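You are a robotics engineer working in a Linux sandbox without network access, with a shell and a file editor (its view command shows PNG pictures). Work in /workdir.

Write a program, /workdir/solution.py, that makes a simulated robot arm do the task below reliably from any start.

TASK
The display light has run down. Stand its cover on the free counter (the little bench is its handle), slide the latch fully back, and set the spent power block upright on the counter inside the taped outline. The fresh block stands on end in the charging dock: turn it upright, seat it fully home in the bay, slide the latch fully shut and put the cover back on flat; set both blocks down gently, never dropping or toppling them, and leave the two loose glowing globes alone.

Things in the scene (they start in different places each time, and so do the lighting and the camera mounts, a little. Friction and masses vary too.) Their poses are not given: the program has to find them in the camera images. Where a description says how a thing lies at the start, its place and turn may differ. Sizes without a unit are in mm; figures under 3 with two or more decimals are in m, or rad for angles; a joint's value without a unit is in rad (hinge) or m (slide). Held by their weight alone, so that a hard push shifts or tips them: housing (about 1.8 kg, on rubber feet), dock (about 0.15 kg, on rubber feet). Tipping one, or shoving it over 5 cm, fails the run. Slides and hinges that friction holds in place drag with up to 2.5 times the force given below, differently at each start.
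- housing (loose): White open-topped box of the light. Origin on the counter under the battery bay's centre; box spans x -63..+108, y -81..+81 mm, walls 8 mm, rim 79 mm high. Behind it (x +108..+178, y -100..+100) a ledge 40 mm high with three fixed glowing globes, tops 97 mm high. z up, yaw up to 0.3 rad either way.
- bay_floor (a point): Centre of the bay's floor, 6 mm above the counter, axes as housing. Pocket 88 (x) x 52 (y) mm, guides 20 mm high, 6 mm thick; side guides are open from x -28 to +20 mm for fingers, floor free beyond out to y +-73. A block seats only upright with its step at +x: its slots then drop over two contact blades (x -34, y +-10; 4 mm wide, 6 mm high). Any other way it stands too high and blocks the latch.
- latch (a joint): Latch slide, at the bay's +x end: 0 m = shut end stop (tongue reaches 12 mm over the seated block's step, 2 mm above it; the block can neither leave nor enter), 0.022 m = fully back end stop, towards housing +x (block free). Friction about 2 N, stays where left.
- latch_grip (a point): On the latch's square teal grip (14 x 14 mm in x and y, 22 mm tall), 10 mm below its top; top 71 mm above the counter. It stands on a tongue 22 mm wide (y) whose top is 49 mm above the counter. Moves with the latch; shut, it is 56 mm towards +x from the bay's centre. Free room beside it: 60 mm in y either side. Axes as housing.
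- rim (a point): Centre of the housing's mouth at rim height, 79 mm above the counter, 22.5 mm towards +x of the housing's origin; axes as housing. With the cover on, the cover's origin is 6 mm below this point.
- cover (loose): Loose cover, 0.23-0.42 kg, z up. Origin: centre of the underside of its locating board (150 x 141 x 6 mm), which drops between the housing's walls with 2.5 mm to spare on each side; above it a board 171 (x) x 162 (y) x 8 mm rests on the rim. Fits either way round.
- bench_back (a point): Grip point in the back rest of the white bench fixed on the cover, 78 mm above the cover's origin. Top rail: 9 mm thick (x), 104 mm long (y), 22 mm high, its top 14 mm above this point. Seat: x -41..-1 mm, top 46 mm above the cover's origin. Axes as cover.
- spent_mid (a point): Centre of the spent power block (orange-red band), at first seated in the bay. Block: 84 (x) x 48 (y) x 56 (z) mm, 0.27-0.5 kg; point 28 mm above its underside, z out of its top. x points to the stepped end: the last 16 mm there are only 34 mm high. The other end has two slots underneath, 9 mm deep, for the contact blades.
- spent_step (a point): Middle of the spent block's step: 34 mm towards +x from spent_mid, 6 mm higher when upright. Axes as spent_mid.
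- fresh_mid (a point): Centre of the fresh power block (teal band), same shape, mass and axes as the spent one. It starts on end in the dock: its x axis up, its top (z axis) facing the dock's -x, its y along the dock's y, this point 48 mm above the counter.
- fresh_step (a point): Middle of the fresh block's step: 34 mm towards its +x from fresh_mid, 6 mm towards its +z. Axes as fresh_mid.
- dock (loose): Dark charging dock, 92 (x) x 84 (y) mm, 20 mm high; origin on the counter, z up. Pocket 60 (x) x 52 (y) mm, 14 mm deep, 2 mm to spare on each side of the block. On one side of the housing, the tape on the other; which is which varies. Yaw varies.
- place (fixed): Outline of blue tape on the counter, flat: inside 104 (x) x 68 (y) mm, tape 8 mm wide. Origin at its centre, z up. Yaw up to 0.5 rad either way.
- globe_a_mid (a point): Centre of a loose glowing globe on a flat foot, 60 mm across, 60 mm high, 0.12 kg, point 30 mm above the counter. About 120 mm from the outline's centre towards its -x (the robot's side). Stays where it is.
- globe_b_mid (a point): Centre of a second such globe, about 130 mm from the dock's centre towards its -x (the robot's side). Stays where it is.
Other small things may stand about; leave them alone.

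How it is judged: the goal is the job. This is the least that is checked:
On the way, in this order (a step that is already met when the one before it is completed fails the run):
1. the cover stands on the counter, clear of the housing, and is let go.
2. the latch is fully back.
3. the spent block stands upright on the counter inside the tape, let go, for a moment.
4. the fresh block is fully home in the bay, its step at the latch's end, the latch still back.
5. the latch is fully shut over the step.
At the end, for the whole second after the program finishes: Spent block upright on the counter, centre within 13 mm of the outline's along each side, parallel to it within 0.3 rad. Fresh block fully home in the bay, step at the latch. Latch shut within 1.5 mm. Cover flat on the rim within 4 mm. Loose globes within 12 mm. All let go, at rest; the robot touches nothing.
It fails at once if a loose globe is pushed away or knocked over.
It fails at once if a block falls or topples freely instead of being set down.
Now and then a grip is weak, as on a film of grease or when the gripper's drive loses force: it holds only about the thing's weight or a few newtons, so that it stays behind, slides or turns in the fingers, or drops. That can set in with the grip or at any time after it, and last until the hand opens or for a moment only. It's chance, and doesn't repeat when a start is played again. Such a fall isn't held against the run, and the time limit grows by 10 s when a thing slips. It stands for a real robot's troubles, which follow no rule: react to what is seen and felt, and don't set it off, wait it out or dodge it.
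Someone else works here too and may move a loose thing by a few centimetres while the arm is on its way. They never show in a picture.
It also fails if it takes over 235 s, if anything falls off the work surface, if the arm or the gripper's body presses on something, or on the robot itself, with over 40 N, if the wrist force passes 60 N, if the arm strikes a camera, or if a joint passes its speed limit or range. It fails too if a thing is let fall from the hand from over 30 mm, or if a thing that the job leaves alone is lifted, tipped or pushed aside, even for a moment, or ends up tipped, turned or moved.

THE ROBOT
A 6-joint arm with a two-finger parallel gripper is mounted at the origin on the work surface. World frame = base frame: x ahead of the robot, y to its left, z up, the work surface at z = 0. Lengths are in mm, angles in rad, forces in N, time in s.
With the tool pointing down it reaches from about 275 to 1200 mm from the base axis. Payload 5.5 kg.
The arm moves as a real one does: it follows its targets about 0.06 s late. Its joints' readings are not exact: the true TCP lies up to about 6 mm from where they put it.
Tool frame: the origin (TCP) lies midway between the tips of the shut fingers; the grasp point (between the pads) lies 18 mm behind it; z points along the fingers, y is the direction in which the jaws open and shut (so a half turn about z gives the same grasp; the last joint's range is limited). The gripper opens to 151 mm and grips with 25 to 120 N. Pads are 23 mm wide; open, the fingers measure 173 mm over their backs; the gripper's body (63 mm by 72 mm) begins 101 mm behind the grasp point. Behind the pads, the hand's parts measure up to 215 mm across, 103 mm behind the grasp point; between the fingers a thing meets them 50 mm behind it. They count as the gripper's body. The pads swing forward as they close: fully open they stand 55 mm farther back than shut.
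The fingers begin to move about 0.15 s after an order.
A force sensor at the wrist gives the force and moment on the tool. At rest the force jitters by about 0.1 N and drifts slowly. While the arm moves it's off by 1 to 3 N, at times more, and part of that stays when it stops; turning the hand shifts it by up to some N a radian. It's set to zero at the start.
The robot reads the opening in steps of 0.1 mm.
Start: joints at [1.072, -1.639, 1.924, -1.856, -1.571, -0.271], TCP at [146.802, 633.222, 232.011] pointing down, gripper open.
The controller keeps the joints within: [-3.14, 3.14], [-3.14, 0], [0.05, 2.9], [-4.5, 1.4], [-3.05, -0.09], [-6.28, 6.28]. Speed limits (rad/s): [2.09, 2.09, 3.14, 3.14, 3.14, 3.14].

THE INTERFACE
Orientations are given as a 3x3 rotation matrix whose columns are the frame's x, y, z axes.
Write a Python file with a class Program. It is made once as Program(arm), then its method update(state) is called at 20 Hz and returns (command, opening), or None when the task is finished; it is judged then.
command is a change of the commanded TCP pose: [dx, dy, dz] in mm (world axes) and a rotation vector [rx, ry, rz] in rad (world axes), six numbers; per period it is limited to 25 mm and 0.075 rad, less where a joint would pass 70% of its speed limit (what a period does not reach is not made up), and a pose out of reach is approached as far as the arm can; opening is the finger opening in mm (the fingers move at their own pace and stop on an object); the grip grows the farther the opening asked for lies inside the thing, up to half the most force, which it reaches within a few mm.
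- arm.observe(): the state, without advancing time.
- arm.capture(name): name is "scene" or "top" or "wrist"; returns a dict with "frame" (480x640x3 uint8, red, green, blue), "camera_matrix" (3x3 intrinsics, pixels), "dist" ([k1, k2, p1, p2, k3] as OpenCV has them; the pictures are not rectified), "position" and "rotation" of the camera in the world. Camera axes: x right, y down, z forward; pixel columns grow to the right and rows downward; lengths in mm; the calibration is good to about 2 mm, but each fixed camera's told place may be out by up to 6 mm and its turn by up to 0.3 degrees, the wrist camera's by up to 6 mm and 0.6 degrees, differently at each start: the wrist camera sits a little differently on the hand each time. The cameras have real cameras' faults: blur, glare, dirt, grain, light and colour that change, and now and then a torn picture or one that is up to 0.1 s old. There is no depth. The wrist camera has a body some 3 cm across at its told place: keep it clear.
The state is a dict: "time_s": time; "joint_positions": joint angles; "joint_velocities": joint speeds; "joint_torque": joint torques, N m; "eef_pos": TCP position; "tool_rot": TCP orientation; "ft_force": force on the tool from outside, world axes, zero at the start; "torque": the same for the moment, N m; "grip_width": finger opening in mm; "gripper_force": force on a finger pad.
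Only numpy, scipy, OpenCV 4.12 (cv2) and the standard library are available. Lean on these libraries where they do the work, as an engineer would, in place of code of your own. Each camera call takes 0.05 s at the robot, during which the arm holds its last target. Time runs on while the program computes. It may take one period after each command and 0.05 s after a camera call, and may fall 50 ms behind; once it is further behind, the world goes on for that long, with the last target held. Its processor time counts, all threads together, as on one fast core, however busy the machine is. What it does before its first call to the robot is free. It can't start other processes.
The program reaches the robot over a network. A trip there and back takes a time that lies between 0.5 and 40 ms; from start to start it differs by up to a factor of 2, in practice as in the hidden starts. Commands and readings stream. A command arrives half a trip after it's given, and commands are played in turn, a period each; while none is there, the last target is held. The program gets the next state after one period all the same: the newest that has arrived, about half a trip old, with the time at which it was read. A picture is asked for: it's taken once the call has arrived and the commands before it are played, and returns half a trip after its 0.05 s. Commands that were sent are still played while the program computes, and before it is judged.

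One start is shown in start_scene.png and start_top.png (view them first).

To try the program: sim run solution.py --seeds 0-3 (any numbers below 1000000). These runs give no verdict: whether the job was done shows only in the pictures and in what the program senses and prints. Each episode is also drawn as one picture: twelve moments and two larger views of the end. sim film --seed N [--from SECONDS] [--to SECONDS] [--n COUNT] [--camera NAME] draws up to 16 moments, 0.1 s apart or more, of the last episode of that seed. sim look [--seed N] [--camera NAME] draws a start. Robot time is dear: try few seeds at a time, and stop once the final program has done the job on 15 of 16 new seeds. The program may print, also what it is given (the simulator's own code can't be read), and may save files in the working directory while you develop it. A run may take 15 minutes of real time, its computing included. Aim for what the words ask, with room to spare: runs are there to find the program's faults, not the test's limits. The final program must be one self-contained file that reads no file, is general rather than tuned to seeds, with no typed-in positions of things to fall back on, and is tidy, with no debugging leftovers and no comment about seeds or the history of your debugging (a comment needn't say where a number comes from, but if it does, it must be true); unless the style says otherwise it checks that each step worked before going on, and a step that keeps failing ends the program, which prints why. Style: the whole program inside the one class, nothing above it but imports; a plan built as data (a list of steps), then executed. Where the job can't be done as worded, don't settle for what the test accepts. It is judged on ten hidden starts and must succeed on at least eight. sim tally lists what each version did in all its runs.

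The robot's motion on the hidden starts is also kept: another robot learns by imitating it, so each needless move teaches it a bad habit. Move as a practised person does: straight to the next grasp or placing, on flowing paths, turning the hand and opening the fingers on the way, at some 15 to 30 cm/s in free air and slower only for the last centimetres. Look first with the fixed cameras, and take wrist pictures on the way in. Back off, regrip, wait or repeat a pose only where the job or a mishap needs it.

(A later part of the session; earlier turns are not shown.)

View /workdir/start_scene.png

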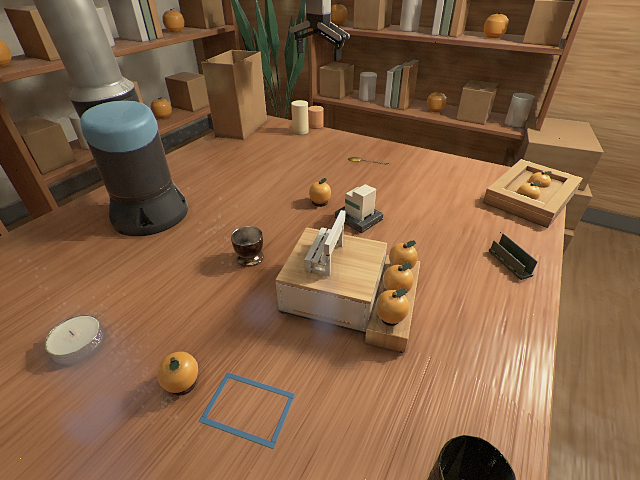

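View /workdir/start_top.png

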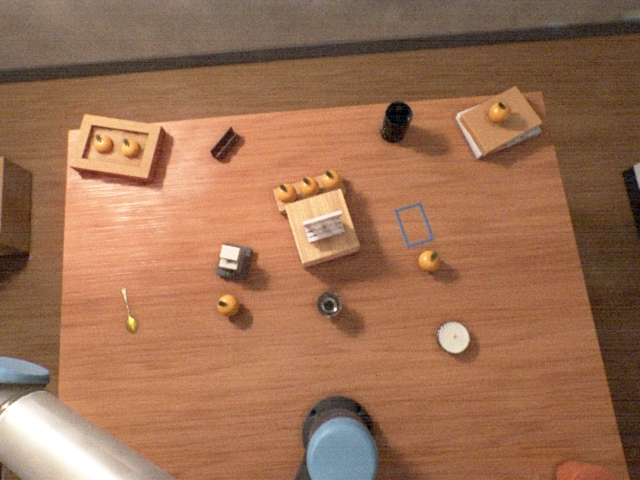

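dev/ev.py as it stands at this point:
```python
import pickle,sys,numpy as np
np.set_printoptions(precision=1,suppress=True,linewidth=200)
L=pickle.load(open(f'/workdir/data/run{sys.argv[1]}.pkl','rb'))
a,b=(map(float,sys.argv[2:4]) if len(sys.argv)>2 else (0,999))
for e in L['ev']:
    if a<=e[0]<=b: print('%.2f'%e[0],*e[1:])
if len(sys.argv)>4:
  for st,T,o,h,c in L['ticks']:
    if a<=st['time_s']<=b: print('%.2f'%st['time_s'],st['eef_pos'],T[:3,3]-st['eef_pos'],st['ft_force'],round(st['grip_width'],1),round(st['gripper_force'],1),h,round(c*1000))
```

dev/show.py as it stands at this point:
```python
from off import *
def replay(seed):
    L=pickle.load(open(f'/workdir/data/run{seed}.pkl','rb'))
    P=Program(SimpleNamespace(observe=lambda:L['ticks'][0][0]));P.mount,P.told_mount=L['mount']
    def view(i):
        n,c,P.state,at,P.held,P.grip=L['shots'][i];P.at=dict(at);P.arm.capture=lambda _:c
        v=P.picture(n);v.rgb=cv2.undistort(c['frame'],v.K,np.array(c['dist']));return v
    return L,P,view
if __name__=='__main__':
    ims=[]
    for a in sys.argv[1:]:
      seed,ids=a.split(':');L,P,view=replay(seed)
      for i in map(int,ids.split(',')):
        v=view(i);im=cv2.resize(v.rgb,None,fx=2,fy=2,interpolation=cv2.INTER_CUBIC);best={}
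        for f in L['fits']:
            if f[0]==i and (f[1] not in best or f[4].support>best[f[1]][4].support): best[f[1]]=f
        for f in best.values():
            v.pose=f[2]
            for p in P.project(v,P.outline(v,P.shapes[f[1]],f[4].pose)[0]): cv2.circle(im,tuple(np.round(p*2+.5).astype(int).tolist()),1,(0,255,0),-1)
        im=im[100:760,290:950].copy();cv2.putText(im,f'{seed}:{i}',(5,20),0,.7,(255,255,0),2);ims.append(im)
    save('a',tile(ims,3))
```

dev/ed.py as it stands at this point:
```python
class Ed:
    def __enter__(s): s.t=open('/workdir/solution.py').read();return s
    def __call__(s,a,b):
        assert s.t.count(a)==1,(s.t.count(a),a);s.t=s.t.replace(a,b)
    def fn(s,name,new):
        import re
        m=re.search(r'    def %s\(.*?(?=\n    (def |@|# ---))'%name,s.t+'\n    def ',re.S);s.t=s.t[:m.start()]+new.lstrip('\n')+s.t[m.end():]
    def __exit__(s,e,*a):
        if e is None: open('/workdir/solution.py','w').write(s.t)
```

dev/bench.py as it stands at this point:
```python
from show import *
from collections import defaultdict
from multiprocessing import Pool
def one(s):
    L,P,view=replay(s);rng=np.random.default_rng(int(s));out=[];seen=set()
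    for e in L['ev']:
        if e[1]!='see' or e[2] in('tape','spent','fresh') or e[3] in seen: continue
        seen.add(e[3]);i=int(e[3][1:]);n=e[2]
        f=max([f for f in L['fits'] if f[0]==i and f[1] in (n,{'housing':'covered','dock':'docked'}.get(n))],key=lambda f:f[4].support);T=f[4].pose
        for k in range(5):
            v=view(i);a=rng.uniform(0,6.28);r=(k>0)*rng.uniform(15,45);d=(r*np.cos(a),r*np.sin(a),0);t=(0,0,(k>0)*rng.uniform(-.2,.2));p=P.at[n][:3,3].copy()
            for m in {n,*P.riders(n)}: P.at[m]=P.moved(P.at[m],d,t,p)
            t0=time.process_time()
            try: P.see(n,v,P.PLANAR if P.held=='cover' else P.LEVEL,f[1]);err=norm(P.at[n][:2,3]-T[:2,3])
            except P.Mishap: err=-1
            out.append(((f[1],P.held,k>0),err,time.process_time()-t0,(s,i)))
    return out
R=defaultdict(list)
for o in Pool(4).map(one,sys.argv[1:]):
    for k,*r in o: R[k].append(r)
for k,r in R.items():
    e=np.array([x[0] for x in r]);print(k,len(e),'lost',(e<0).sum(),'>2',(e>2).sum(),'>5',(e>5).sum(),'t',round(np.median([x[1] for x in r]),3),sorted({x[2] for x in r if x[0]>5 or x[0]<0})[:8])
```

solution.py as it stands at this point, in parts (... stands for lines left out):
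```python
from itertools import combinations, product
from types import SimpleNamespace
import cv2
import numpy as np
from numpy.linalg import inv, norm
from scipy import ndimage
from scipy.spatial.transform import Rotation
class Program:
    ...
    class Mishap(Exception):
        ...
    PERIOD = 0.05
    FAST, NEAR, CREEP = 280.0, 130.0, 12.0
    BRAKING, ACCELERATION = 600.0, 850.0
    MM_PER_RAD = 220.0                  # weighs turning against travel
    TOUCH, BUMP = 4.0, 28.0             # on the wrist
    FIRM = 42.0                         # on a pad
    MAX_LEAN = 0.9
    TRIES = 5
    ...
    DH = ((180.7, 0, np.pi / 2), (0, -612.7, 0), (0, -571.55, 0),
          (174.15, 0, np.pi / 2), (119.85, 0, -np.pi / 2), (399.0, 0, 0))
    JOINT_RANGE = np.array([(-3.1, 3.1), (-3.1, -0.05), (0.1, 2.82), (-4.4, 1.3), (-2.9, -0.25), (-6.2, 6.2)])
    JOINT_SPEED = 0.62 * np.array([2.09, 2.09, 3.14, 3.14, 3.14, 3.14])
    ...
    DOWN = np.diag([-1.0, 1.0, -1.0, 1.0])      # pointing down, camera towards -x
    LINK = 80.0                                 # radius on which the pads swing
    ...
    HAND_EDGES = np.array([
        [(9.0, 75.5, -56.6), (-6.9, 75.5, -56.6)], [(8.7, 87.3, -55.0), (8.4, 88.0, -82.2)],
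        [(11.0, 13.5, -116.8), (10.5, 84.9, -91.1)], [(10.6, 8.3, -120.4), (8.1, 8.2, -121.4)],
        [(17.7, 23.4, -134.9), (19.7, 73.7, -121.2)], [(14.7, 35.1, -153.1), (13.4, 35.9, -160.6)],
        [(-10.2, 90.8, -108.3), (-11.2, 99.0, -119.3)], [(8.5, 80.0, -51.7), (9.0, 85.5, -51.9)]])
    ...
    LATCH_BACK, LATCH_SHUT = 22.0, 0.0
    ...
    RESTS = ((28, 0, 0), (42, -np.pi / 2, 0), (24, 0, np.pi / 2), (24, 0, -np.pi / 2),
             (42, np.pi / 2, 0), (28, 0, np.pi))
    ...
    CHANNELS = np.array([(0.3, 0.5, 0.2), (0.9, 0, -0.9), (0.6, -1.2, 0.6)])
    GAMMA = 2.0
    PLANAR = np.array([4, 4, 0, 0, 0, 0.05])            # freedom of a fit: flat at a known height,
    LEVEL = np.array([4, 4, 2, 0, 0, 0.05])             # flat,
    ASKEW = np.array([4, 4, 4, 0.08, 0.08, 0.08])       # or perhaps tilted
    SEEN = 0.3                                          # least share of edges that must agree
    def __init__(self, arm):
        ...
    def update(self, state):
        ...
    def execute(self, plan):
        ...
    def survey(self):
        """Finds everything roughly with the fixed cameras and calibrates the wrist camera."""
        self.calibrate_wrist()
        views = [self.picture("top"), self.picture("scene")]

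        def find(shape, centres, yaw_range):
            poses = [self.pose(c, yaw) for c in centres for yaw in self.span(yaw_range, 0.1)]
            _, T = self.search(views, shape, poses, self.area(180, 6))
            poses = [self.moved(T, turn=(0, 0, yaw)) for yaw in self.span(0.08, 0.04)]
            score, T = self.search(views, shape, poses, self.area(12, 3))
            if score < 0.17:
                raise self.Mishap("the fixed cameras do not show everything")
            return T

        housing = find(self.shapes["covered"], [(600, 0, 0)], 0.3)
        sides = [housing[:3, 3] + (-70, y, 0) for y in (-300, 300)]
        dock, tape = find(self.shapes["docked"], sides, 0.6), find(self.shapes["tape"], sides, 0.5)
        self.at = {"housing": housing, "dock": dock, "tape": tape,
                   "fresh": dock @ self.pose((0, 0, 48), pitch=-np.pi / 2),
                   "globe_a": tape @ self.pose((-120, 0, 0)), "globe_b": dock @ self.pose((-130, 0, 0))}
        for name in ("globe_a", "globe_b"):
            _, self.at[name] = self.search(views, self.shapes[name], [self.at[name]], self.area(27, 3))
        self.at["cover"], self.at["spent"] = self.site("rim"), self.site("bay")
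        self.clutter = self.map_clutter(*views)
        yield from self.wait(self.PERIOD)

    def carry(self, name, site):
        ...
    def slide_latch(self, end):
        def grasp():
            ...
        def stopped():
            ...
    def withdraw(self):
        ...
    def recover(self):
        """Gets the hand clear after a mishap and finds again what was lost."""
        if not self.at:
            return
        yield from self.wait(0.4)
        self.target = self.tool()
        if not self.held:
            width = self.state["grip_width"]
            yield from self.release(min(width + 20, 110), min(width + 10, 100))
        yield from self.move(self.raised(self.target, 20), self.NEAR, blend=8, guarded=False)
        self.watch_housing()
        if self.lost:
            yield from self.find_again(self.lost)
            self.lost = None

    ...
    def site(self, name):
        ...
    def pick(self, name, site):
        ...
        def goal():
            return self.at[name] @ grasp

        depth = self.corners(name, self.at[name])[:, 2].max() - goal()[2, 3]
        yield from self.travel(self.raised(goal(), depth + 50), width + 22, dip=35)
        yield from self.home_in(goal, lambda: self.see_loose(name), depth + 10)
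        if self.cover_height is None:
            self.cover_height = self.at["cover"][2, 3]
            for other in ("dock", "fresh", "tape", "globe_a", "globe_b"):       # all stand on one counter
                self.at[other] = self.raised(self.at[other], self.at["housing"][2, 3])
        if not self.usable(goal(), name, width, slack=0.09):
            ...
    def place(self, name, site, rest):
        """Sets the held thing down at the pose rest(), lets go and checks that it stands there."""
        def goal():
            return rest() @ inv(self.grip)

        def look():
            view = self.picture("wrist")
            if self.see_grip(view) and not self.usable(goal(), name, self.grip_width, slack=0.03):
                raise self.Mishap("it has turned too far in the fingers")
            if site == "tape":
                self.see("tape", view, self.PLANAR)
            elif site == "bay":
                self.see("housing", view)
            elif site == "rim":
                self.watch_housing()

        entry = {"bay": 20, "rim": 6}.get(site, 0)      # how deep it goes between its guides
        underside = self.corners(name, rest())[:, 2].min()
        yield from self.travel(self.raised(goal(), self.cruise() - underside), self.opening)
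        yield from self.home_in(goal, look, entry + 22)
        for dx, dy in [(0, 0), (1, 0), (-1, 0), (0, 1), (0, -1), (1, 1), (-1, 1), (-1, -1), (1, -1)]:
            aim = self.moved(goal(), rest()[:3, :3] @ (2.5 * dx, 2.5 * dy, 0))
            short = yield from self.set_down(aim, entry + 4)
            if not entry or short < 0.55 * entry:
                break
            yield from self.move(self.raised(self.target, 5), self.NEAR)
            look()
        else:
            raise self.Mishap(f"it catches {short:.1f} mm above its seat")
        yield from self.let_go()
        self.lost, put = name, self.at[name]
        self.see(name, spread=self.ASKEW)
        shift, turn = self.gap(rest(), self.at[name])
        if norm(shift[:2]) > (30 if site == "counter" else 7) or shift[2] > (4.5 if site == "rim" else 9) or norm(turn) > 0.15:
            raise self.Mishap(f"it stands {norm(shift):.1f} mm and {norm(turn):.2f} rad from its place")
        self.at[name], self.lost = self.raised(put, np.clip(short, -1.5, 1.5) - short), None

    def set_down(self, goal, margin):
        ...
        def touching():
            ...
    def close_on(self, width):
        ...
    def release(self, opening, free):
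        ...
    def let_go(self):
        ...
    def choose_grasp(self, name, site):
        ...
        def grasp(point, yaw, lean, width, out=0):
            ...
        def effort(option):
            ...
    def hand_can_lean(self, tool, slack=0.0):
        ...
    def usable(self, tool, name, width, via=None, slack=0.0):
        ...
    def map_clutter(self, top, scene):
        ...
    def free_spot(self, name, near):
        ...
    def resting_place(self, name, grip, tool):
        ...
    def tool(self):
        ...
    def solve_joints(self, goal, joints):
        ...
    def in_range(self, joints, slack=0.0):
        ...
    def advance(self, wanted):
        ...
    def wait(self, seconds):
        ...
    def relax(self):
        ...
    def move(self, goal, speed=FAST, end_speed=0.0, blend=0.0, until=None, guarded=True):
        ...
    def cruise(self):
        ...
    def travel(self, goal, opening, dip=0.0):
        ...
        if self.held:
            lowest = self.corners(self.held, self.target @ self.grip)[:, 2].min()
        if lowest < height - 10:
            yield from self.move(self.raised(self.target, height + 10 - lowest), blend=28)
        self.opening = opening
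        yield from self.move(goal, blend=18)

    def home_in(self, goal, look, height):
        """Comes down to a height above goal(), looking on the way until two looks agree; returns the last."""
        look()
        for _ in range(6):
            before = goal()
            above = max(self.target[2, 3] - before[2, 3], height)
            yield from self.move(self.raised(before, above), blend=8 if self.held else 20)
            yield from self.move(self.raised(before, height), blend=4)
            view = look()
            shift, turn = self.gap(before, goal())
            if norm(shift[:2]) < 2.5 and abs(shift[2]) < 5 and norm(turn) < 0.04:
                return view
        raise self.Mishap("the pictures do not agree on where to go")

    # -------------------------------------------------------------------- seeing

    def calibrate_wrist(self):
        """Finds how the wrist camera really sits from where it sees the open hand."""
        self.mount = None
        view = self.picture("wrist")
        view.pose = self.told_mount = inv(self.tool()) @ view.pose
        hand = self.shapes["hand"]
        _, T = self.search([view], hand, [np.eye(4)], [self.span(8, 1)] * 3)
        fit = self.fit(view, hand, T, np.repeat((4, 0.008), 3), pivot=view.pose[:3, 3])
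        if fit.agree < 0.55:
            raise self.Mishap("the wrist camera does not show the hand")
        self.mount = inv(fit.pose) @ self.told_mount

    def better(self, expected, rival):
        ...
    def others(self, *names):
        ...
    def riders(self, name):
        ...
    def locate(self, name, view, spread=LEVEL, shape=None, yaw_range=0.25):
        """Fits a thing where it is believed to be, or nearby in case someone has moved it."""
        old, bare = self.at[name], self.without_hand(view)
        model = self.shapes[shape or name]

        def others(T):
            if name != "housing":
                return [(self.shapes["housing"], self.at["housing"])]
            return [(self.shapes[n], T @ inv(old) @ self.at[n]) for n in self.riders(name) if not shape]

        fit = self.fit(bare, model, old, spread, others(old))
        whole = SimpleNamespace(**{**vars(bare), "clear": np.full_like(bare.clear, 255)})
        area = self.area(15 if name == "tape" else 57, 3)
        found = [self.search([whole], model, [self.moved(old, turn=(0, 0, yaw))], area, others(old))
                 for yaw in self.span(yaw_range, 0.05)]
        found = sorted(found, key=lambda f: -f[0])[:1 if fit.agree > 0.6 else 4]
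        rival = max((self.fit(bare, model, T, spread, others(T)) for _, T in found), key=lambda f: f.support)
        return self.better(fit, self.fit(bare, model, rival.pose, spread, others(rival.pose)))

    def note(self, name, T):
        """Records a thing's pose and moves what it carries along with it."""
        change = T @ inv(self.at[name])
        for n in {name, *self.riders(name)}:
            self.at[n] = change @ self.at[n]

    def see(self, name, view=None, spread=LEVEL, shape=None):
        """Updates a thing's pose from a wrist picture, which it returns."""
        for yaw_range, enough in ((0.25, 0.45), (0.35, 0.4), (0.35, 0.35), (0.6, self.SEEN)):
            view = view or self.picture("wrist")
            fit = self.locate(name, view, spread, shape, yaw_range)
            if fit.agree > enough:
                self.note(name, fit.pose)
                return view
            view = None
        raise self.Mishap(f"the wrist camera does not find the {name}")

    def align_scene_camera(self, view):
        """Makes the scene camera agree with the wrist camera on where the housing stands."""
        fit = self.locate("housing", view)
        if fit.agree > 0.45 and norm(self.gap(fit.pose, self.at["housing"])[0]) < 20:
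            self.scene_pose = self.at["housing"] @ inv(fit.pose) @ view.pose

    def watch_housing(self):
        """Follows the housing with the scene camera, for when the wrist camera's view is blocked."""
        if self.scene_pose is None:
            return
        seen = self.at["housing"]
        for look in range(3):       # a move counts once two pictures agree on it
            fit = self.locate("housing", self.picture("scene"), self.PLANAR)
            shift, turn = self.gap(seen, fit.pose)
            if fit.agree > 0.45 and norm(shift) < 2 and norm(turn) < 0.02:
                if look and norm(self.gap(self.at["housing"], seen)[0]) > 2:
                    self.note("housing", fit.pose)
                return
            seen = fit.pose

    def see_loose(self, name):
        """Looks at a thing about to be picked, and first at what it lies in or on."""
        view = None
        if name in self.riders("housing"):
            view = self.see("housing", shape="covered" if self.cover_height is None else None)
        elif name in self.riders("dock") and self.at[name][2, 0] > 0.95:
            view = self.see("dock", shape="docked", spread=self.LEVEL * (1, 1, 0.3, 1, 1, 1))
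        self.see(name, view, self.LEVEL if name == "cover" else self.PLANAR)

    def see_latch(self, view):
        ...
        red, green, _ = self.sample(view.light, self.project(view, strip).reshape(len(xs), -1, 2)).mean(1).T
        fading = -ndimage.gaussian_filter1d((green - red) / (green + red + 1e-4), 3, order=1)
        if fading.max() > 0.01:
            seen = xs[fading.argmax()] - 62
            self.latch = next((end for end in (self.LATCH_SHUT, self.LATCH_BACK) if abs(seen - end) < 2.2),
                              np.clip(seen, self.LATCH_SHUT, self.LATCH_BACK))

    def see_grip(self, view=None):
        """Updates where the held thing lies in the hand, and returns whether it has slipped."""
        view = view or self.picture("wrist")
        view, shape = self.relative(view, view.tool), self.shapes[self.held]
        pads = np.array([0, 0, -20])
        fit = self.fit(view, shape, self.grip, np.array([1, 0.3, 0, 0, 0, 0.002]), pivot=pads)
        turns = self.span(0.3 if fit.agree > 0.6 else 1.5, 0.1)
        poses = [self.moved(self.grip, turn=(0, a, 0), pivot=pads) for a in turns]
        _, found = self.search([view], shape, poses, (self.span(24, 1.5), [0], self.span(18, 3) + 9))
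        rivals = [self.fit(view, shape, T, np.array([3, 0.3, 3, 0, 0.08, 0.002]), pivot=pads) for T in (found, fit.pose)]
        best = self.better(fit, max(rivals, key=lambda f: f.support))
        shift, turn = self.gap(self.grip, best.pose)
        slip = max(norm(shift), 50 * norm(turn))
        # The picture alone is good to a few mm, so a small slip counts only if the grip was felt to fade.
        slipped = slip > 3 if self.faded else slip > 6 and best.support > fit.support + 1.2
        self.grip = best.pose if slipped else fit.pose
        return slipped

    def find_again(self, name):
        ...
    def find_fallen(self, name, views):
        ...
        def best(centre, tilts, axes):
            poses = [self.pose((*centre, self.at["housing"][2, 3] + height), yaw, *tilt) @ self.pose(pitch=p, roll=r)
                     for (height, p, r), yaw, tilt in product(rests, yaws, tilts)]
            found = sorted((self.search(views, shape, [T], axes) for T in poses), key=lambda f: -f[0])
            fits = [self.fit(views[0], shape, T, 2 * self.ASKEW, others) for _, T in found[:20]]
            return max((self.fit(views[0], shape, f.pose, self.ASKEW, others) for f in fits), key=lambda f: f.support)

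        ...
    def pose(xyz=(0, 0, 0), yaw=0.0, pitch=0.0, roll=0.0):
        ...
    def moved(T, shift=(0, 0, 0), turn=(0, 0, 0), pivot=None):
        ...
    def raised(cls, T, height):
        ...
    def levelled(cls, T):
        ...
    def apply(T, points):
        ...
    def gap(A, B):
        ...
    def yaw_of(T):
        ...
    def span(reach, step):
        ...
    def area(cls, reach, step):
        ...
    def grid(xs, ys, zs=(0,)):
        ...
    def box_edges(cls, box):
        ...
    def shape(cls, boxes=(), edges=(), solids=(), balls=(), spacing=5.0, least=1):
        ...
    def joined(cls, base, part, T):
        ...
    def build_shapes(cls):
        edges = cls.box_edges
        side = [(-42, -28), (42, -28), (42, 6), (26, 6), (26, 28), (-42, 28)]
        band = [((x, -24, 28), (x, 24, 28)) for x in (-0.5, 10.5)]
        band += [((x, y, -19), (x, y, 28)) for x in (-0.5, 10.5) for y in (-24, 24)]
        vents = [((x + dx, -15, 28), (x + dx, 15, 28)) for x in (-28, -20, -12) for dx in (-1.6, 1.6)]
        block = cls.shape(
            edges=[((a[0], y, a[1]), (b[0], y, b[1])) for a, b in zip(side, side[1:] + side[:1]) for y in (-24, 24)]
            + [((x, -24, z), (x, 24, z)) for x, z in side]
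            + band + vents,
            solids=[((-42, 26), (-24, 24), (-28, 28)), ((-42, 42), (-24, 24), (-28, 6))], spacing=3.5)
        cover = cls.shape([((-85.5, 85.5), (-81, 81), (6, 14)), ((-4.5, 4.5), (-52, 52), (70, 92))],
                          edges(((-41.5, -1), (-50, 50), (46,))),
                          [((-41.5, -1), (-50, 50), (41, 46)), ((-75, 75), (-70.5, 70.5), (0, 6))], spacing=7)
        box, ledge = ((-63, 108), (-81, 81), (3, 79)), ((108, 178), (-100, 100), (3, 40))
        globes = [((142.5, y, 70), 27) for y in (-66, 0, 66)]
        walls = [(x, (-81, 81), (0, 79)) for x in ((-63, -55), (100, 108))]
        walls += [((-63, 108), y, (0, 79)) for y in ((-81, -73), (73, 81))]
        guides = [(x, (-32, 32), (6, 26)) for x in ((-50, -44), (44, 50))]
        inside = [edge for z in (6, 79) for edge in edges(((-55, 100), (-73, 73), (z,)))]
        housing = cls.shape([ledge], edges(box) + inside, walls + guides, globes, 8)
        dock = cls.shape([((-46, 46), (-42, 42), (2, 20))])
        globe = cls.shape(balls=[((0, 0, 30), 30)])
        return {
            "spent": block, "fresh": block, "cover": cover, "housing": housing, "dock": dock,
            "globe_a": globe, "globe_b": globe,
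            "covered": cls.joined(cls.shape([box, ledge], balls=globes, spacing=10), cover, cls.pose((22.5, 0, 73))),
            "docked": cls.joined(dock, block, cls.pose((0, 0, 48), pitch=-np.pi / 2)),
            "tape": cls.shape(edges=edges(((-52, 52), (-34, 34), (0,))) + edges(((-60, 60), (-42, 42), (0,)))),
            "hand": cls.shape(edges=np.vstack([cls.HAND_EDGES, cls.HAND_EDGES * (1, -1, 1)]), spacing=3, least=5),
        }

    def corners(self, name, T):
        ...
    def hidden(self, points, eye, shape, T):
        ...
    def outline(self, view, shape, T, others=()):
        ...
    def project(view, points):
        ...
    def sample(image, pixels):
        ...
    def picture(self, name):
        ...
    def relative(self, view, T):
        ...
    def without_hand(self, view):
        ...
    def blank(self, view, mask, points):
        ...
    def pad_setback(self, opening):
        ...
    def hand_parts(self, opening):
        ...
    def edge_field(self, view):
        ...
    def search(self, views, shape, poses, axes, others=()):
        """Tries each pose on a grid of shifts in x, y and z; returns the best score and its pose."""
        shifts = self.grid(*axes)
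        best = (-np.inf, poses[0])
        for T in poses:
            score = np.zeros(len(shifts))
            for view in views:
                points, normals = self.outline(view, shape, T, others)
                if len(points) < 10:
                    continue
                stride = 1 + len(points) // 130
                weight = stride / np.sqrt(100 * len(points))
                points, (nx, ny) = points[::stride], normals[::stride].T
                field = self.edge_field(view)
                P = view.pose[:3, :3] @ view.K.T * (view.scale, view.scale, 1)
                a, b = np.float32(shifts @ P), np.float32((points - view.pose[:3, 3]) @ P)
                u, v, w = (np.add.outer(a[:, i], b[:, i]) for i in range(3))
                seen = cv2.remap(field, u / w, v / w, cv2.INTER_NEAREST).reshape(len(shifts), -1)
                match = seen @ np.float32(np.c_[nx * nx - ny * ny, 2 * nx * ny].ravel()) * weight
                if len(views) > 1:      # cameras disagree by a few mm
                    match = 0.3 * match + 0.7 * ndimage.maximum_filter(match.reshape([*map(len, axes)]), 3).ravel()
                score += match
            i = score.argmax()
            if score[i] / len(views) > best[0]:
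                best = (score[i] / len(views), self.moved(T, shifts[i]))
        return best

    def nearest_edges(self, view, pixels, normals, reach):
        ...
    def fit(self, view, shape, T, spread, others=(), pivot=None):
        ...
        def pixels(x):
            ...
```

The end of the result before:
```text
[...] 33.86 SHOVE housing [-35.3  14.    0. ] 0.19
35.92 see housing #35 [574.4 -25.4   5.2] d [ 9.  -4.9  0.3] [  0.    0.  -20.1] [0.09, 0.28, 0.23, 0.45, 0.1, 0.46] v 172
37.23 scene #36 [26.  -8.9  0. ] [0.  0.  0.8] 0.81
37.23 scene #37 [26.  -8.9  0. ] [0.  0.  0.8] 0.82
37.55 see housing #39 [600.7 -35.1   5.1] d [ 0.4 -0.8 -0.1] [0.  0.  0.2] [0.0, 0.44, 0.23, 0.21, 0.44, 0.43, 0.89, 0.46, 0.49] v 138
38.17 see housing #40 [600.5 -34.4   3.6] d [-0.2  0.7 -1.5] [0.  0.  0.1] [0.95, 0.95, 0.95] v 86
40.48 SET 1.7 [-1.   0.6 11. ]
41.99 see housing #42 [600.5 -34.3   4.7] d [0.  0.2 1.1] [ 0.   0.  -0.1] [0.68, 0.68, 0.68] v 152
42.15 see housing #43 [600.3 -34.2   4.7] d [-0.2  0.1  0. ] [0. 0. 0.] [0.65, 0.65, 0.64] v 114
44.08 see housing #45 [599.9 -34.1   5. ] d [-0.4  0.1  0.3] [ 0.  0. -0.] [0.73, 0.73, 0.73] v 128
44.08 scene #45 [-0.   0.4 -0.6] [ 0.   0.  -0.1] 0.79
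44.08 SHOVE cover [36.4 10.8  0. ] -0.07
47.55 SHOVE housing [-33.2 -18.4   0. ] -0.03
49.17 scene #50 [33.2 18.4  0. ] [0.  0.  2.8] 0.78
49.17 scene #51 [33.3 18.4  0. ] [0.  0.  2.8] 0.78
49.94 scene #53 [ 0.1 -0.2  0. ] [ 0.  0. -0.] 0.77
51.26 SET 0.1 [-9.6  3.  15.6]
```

```bash
cd /workdir/dev; python3 ev.py 11 20 34.2;python3 ev.py 11 27.6 28.6 t; python3 - <<'E'
from show import *
for s in (1,4,5,6,7,9,11):
    L,P,view=replay(s);i=int([e for e in L['ev'] if e[1]=='see' and e[2]=='housing'][3][3][1:]);v=view(i)
    rim=P.shape(edges=P.box_edges(((-55, 100), (-73, 73), (79,)))+P.box_edges(((-63,108), (-81,81), (79,))))
    H=P.fit(v,rim,P.at['housing'],P.LEVEL).pose
    fl=P.shape(edges=P.box_edges(((-55, 100), (-73, 73), (6,))));f=P.fit(v,fl,H,np.array([.1,.1,8,0,0,0]),[(P.shapes['housing'],H)])
    print(s,f.pose[:3,3]-H[:3,3],f.agree,P.fit(v,P.shapes['housing'],H,P.LEVEL).pose[:3,3]-H[:3,3])
E
```

```text
20.31 see dock #20 [457.4 246.2   6.2] d [-26.5 -11.9   0.1] [0.  0.  9.5] [0.26, 0.49, 0.63, 0.62, 0.62, 0.63] v 147
20.31 see fresh #20 [456.6 246.3  54.2] d [-0.7  0.1  0. ] [ 0.   0.  -0.3] [0.59, 0.59, 0.6, 0.54, 0.55, 0.59] v 147
20.93 see dock #21 [457.  246.4   6.2] d [-0.4  0.2  0. ] [ 0.   0.  -0.2] [0.61, 0.61, 0.61] v 76
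20.93 see fresh #21 [456.5 246.4  54.2] d [ 0.2 -0.1  0. ] [0.  0.  0.2] [0.59, 0.59, 0.39, 0.59, 0.54, 0.59] v 76
22.14 CLOSED 46.782 60 [-3.2 -2.7  9. ]
22.39 grip fresh #22 [-0.1  0.   0. ] [0. 0. 0.] [0.62, 0.43, 0.7]
23.65 grip fresh #23 [-0.  0.  0.] [0. 0. 0.] [0.47, 0.66, 0.68]
24.41 grip fresh #24 [-0.1  0.1  0. ] [0. 0. 0.] [0.56, 0.67, 0.66]
24.88 relax [583.5 404.7  28.8] [-2.5 -1.4  5.8]
24.93 SET 2.6 [-1.9 -1.1  7.9]
25.77 see fresh #25 [595.4 404.6  48.5] d [ 0.3 -0.4 -0.9] [-0.5 -1.4 -1. ] [0.61, 0.64, 0.62] v 130
25.77 SHOVE fresh [-1.1 38.   0. ] -0.11
26.53 see fresh #26 [593.8 405.7  48.3] d [ -0.1 -37.3   0. ] [-0.  -0.   9.8] [0.16, 0.56, 0.55, 0.52, 0.59, 0.59] v 159
27.14 see fresh #27 [593.3 405.2  48.3] d [-0.6 -0.5  0. ] [-0.  -0.   0.2] [0.69, 0.68, 0.68] v 71
28.31 CLOSED 46.669 63 [-0.7 -0.3  3.2]
28.56 grip fresh #28 [-1.7  0.   5.8] [ 0. -2.  0.] [0.51, 0.61, 0.56]
28.87 grip fresh #29 [-0.1  0.   0. ] [0. 0. 0.] [0.65, 0.65, 0.65]
29.77 relax [595.8 405.   33.1] [-1.8 -0.4 -0. ]
29.82 SET 0.4 [-0.8 -0.2  2.8]
31.43 scene #30 [0.5 0.2 0. ] [0.  0.  0.1] 0.83
31.43 SHOVE fresh [-31.  -21.9   0. ] -0.1
31.74 see fresh #32 [594.2 405.4  46.9] d [28.2 22.5  0. ] [ 0.   0.  11.3] [0.17, 0.62, 0.58, 0.71, 0.72, 0.71] v 178
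32.45 see fresh #33 [594.2 405.2  46.9] d [ 0.  -0.1 -0. ] [-0.  -0.  -0.5] [0.7, 0.7, 0.7] v 60
33.61 CLOSED 46.669 63 [-0.1 -0.2  2.2]
33.86 grip fresh #34 [-0.4  0.   0. ] [ 0. -0.  0.] [0.67, 0.61, 0.62]
33.86 SHOVE housing [-35.3  14.    0. ] 0.19
28.31 CLOSED 46.669 63 [-0.7 -0.3  3.2]
28.56 grip fresh #28 [-1.7  0.   5.8] [ 0. -2.  0.] [0.51, 0.61, 0.56]
27.61 [596.5 405.7  60. ] [ -0.1  -0.3 -14.9] [-0.4 -1.3  0.4] 69.9 0.0 None 0
27.66 [596.5 405.6  53.5] [ -0.1  -0.2 -13.8] [-0.4 -0.9 -0.3] 69.9 0.0 None 0
27.71 [596.4 405.4  47.1] [ -0.1  -0.2 -11.2] [-0.2  0.   0.1] 69.9 0.0 None 1
27.76 [596.3 405.3  41.3] [ 0.  -0.1 -7.9] [-0.8  0.4 -0.2] 69.9 0.0 None 0
27.81 [596.2 405.1  36.8] [ 0.1  0.1 -4.1] [-0.7 -0.4 -0.8] 69.9 0.0 None 0
27.86 [596.1 405.1  34. ] [ 0.2  0.1 -1.2] [ 0.  -0.3 -1. ] 69.9 0.0 None 0
27.91 [596.1 405.   32.6] [0.2 0.2 0.1] [-0.1  0.2 -0.4] 69.9 0.0 None 0
27.96 [596.1 405.   32.4] [0.1 0.2 0.4] [-0.4  0.3  0.2] 69.9 0.0 None 0
28.01 [596.2 405.1  32.5] [0.1 0.1 0.3] [0.  0.3 0.4] 69.9 0.0 None 0
28.06 [596.2 405.2  32.6] [0.  0.  0.1] [-0.1  0.2  0.4] 65.0 0.0 None 0
28.11 [596.3 405.2  32.7] [0.  0.  0.1] [-0.1  0.4  0.5] 57.1 0.0 None 0
28.16 [596.3 405.2  32.7] [0. 0. 0.] [-4.3  0.3  3.4] 49.0 2.5 None 0
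28.21 [596.5 405.3  33.1] [-0.2 -0.1 -0.3] [-0.6 -0.3  2.2] 46.7 63.1 None 0
28.26 [596.5 405.3  33. ] [-0.2 -0.1 -0.3] [-0.7 -0.1  3.3] 46.7 63.1 None 0
28.31 [596.5 405.3  33. ] [-0.2 -0.1  1.8] [-0.7 -0.3  3.2] 46.7 63.1 fresh 0
28.36 [596.4 405.3  33.1] [-0.2 -0.1  6. ] [ 1.   0.7 -2.4] 46.7 62.7 fresh 0
28.41 [595.9 405.   33.9] [ 0.4  0.2 11.6] [-1.  -0.3 -7.3] 46.7 62.4 fresh 0
28.46 [595.6 404.8  37. ] [ 0.7  0.4 15. ] [-0.5  0.6 -7.6] 46.7 62.4 fresh 0
28.51 [595.6 404.8  42.4] [ 0.7  0.4 16.1] [-0.7  1.3 -5.4] 46.7 62.4 fresh 0
28.56 [595.7 404.9  49. ] [ 0.6  0.3 13.9] [-0.7  0.7 -5.1] 46.7 62.5 fresh 32
1 [0.02 0.01 5.14] 0.5701975088965217 [ 0.03 -0.    0.05]
4 [0.   0.   2.93] 0.6346304125627744 [-0.04  0.04 -0.01]
5 [-0.   0.   3.3] 0.5993098187687633 [-0.01 -0.02  0.14]
6 [ 0.01 -0.    5.14] 0.5056366501082046 [ 0.03 -0.01  0.07]
7 [0.04 0.02 2.77] 0.6096347399842789 [0.08 0.01 0.15]
9 [-0.01  0.    4.47] 0.34556956877564166 [-0.   -0.02  0.07]
11 [-0.    0.   -3.28] 0.13768406462947735 [-0.6   0.16 -0.23]
```

```bash
cd /workdir/dev; python3 - <<'E'
from ed import Ed
with Ed() as e:
    e('''            for other in ("dock", "fresh", "tape", "globe_a", "globe_b"):       # all stand on one counter
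                self.at[other] = self.raised(self.at[other], self.at["housing"][2, 3])
''','')
    e('''            self.at[n] = change @ self.at[n]
''','''            self.at[n] = change @ self.at[n]
        if name == "housing":       # the best measure of the counter's height
            for n in ("dock", "tape"):
                self.note(n, self.raised(self.at[n], T[2, 3] - self.at[n][2, 3]))
''')
    e("= self.raised(put, np.clip(short, -1.5, 1.5) - short), None","= self.raised(put, -short), None")
    e("slip > 6 and","slip > 8 and")
    e("def see_grip(self, view=None):","def see_grip(self, view=None, depth=0.0):")
    e("np.array([1, 0.3, 0, 0, 0, 0.002])","np.array([1.5, 0.3, depth, 0, 0, 0.002])")
    e('''            if self.see_grip(view) and not''','''            slipped = self.see_grip(view, depth=2.0 if site == "bay" else 0.0)
            if slipped and not''')
    e.fn('home_in','''
    def home_in(self, goal, look, height):
        """Comes down to a height above goal(), looking on the way until two looks agree; returns the last."""
        low = False
        for _ in range(8):
            before = goal()
            view = look()
            shift, turn = self.gap(before, goal())
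            if low and norm(shift[:2]) < 2.5 and abs(shift[2]) < 5 and norm(turn) < 0.04:
                return view
            above = self.raised(goal(), max(self.target[2, 3] - goal()[2, 3], height))
            if norm(shift) > 15 or norm(turn) > 0.12:       # it has moved: look again before going down
                yield from self.move(above, blend=6)
            else:
                yield from self.move(above, blend=8 if self.held else 20)
                yield from self.move(self.raised(goal(), height), blend=4)
                low = True
        raise self.Mishap("the pictures do not agree on where to go")
''')
    e('''            if fit.agree > enough:
''','''            if name == "housing" and (fit.agree < 0.45 or norm(self.gap(self.at[name], fit.pose)[0]) > 5):
                if self.watch_housing():
                    fit = self.locate(name, view, spread, shape, yaw_range)
            if fit.agree > enough:
''')
    e.fn('watch_housing','''
    def watch_housing(self):
        """Follows the housing with the scene camera, which sees under the hand; True if it has moved."""
        def same(A, B):
            shift, turn = self.gap(A, B)
            return norm(shift) < 2 and norm(turn) < 0.02

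        seen = self.at["housing"]
        for _ in range(0 if self.scene_pose is None else 3):
            fit = self.locate("housing", self.picture("scene"), self.PLANAR)
            if fit.agree > 0.45 and same(fit.pose, self.at["housing"]):
                break
            if fit.agree > 0.45 and same(fit.pose, seen):       # a move counts once two pictures show it
                self.note("housing", fit.pose)
                return True
            seen = fit.pose
        return False
''')
    e('''        found = [self.search([whole], model, [self.moved(old, turn=(0, 0, yaw))], area, others(old))
                 for yaw in self.span(yaw_range, 0.05)]
        found = sorted(found, key=lambda f: -f[0])[:1 if fit.agree > 0.6 else 4]
''','''        poses = [self.moved(old, turn=(0, 0, yaw)) for yaw in self.span(0.1 if fit.agree > 0.55 else yaw_range, 0.05)]
        found = self.search([whole], model, poses, area, others(old))[:1 if fit.agree > 0.55 else 8]
''')
    e("returns the best score and its pose.","returns the peaks as (score, pose), best first.")
    e('''        shifts = self.grid(*axes)
        best = (-np.inf, poses[0])
''','''        shifts, found = self.grid(*axes), []

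        def spread(values):
            return ndimage.maximum_filter(values.reshape([*map(len, axes)]), 3).ravel()

''')
    e("ndimage.maximum_filter(match.reshape([*map(len, axes)]), 3).ravel()","spread(match)")
    e('''            i = score.argmax()
            if score[i] / len(views) > best[0]:
                best = (score[i] / len(views), self.moved(T, shifts[i]))
        return best
''','''            peaks = np.flatnonzero(score == spread(score))
            found += [(score[i] / len(views), self.moved(T, shifts[i])) for i in peaks[np.argsort(score[peaks])[-2:]]]
        return sorted(found, key=lambda f: -f[0])
''')
    e("self.area(180, 6))","self.area(180, 6))[0]");e("poses, self.area(12, 3))","poses, self.area(12, 3))[0]");e("self.area(27, 3))","self.area(27, 3))[0]")
    e("[self.span(8, 1)] * 3)","[self.span(8, 1)] * 3)[0]")
    e("_, found = self.search([view], shape, poses, (self.span(24, 1.5), [0], self.span(18, 3) + 9))","found = self.search([view], shape, poses, (self.span(24, 1.5), [0], self.span(18, 3) + 9))")
    e(", pivot=pads) for T in (found, fit.pose)]",", pivot=pads)\n                  for _, T in [*found[:3], (None, fit.pose)]]")
    e("sorted((self.search(views, shape, [T], axes) for T in poses), key=lambda f: -f[0])","self.search(views, shape, poses, axes)")
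    e("found[:20]","found[:40]")
E
python3 bench.py 0 1 3 4 5 6 7 | grep -v "'cover', [TF]"; sed -i 's/for z in (6, 79)/for z in (79,)/' ../solution.py;  python3 bench.py 0 1 3 4 5 6 7 | grep "housing" | grep -v "'cover', [TF]"
```

```text
('covered', None, False) 14 lost 0 >2 0 >5 0 t 0.025 []
('covered', None, True) 56 lost 0 >2 0 >5 0 t 0.059 []
('housing', None, False) 74 lost 0 >2 0 >5 0 t 0.022 []
('housing', None, True) 296 lost 0 >2 11 >5 8 t 0.049 [('0', 15), ('0', 19), ('0', 20), ('0', 37), ('5', 26), ('6', 11), ('6', 13)]
('cover', None, False) 28 lost 0 >2 0 >5 0 t 0.016 []
('cover', None, True) 112 lost 0 >2 0 >5 0 t 0.036 []
('docked', None, False) 14 lost 0 >2 0 >5 0 t 0.019 []
('docked', None, True) 56 lost 0 >2 0 >5 0 t 0.047 []
('housing', 'fresh', False) 16 lost 0 >2 0 >5 0 t 0.018 []
('housing', 'fresh', True) 64 lost 0 >2 0 >5 0 t 0.039 []
('housing', None, False) 74 lost 0 >2 0 >5 0 t 0.024 []
('housing', None, True) 296 lost 0 >2 7 >5 5 t 0.053 [('0', 15), ('0', 19), ('0', 39)]
('housing', 'fresh', False) 16 lost 0 >2 0 >5 0 t 0.018 []
('housing', 'fresh', True) 64 lost 0 >2 1 >5 0 t 0.042 []
```

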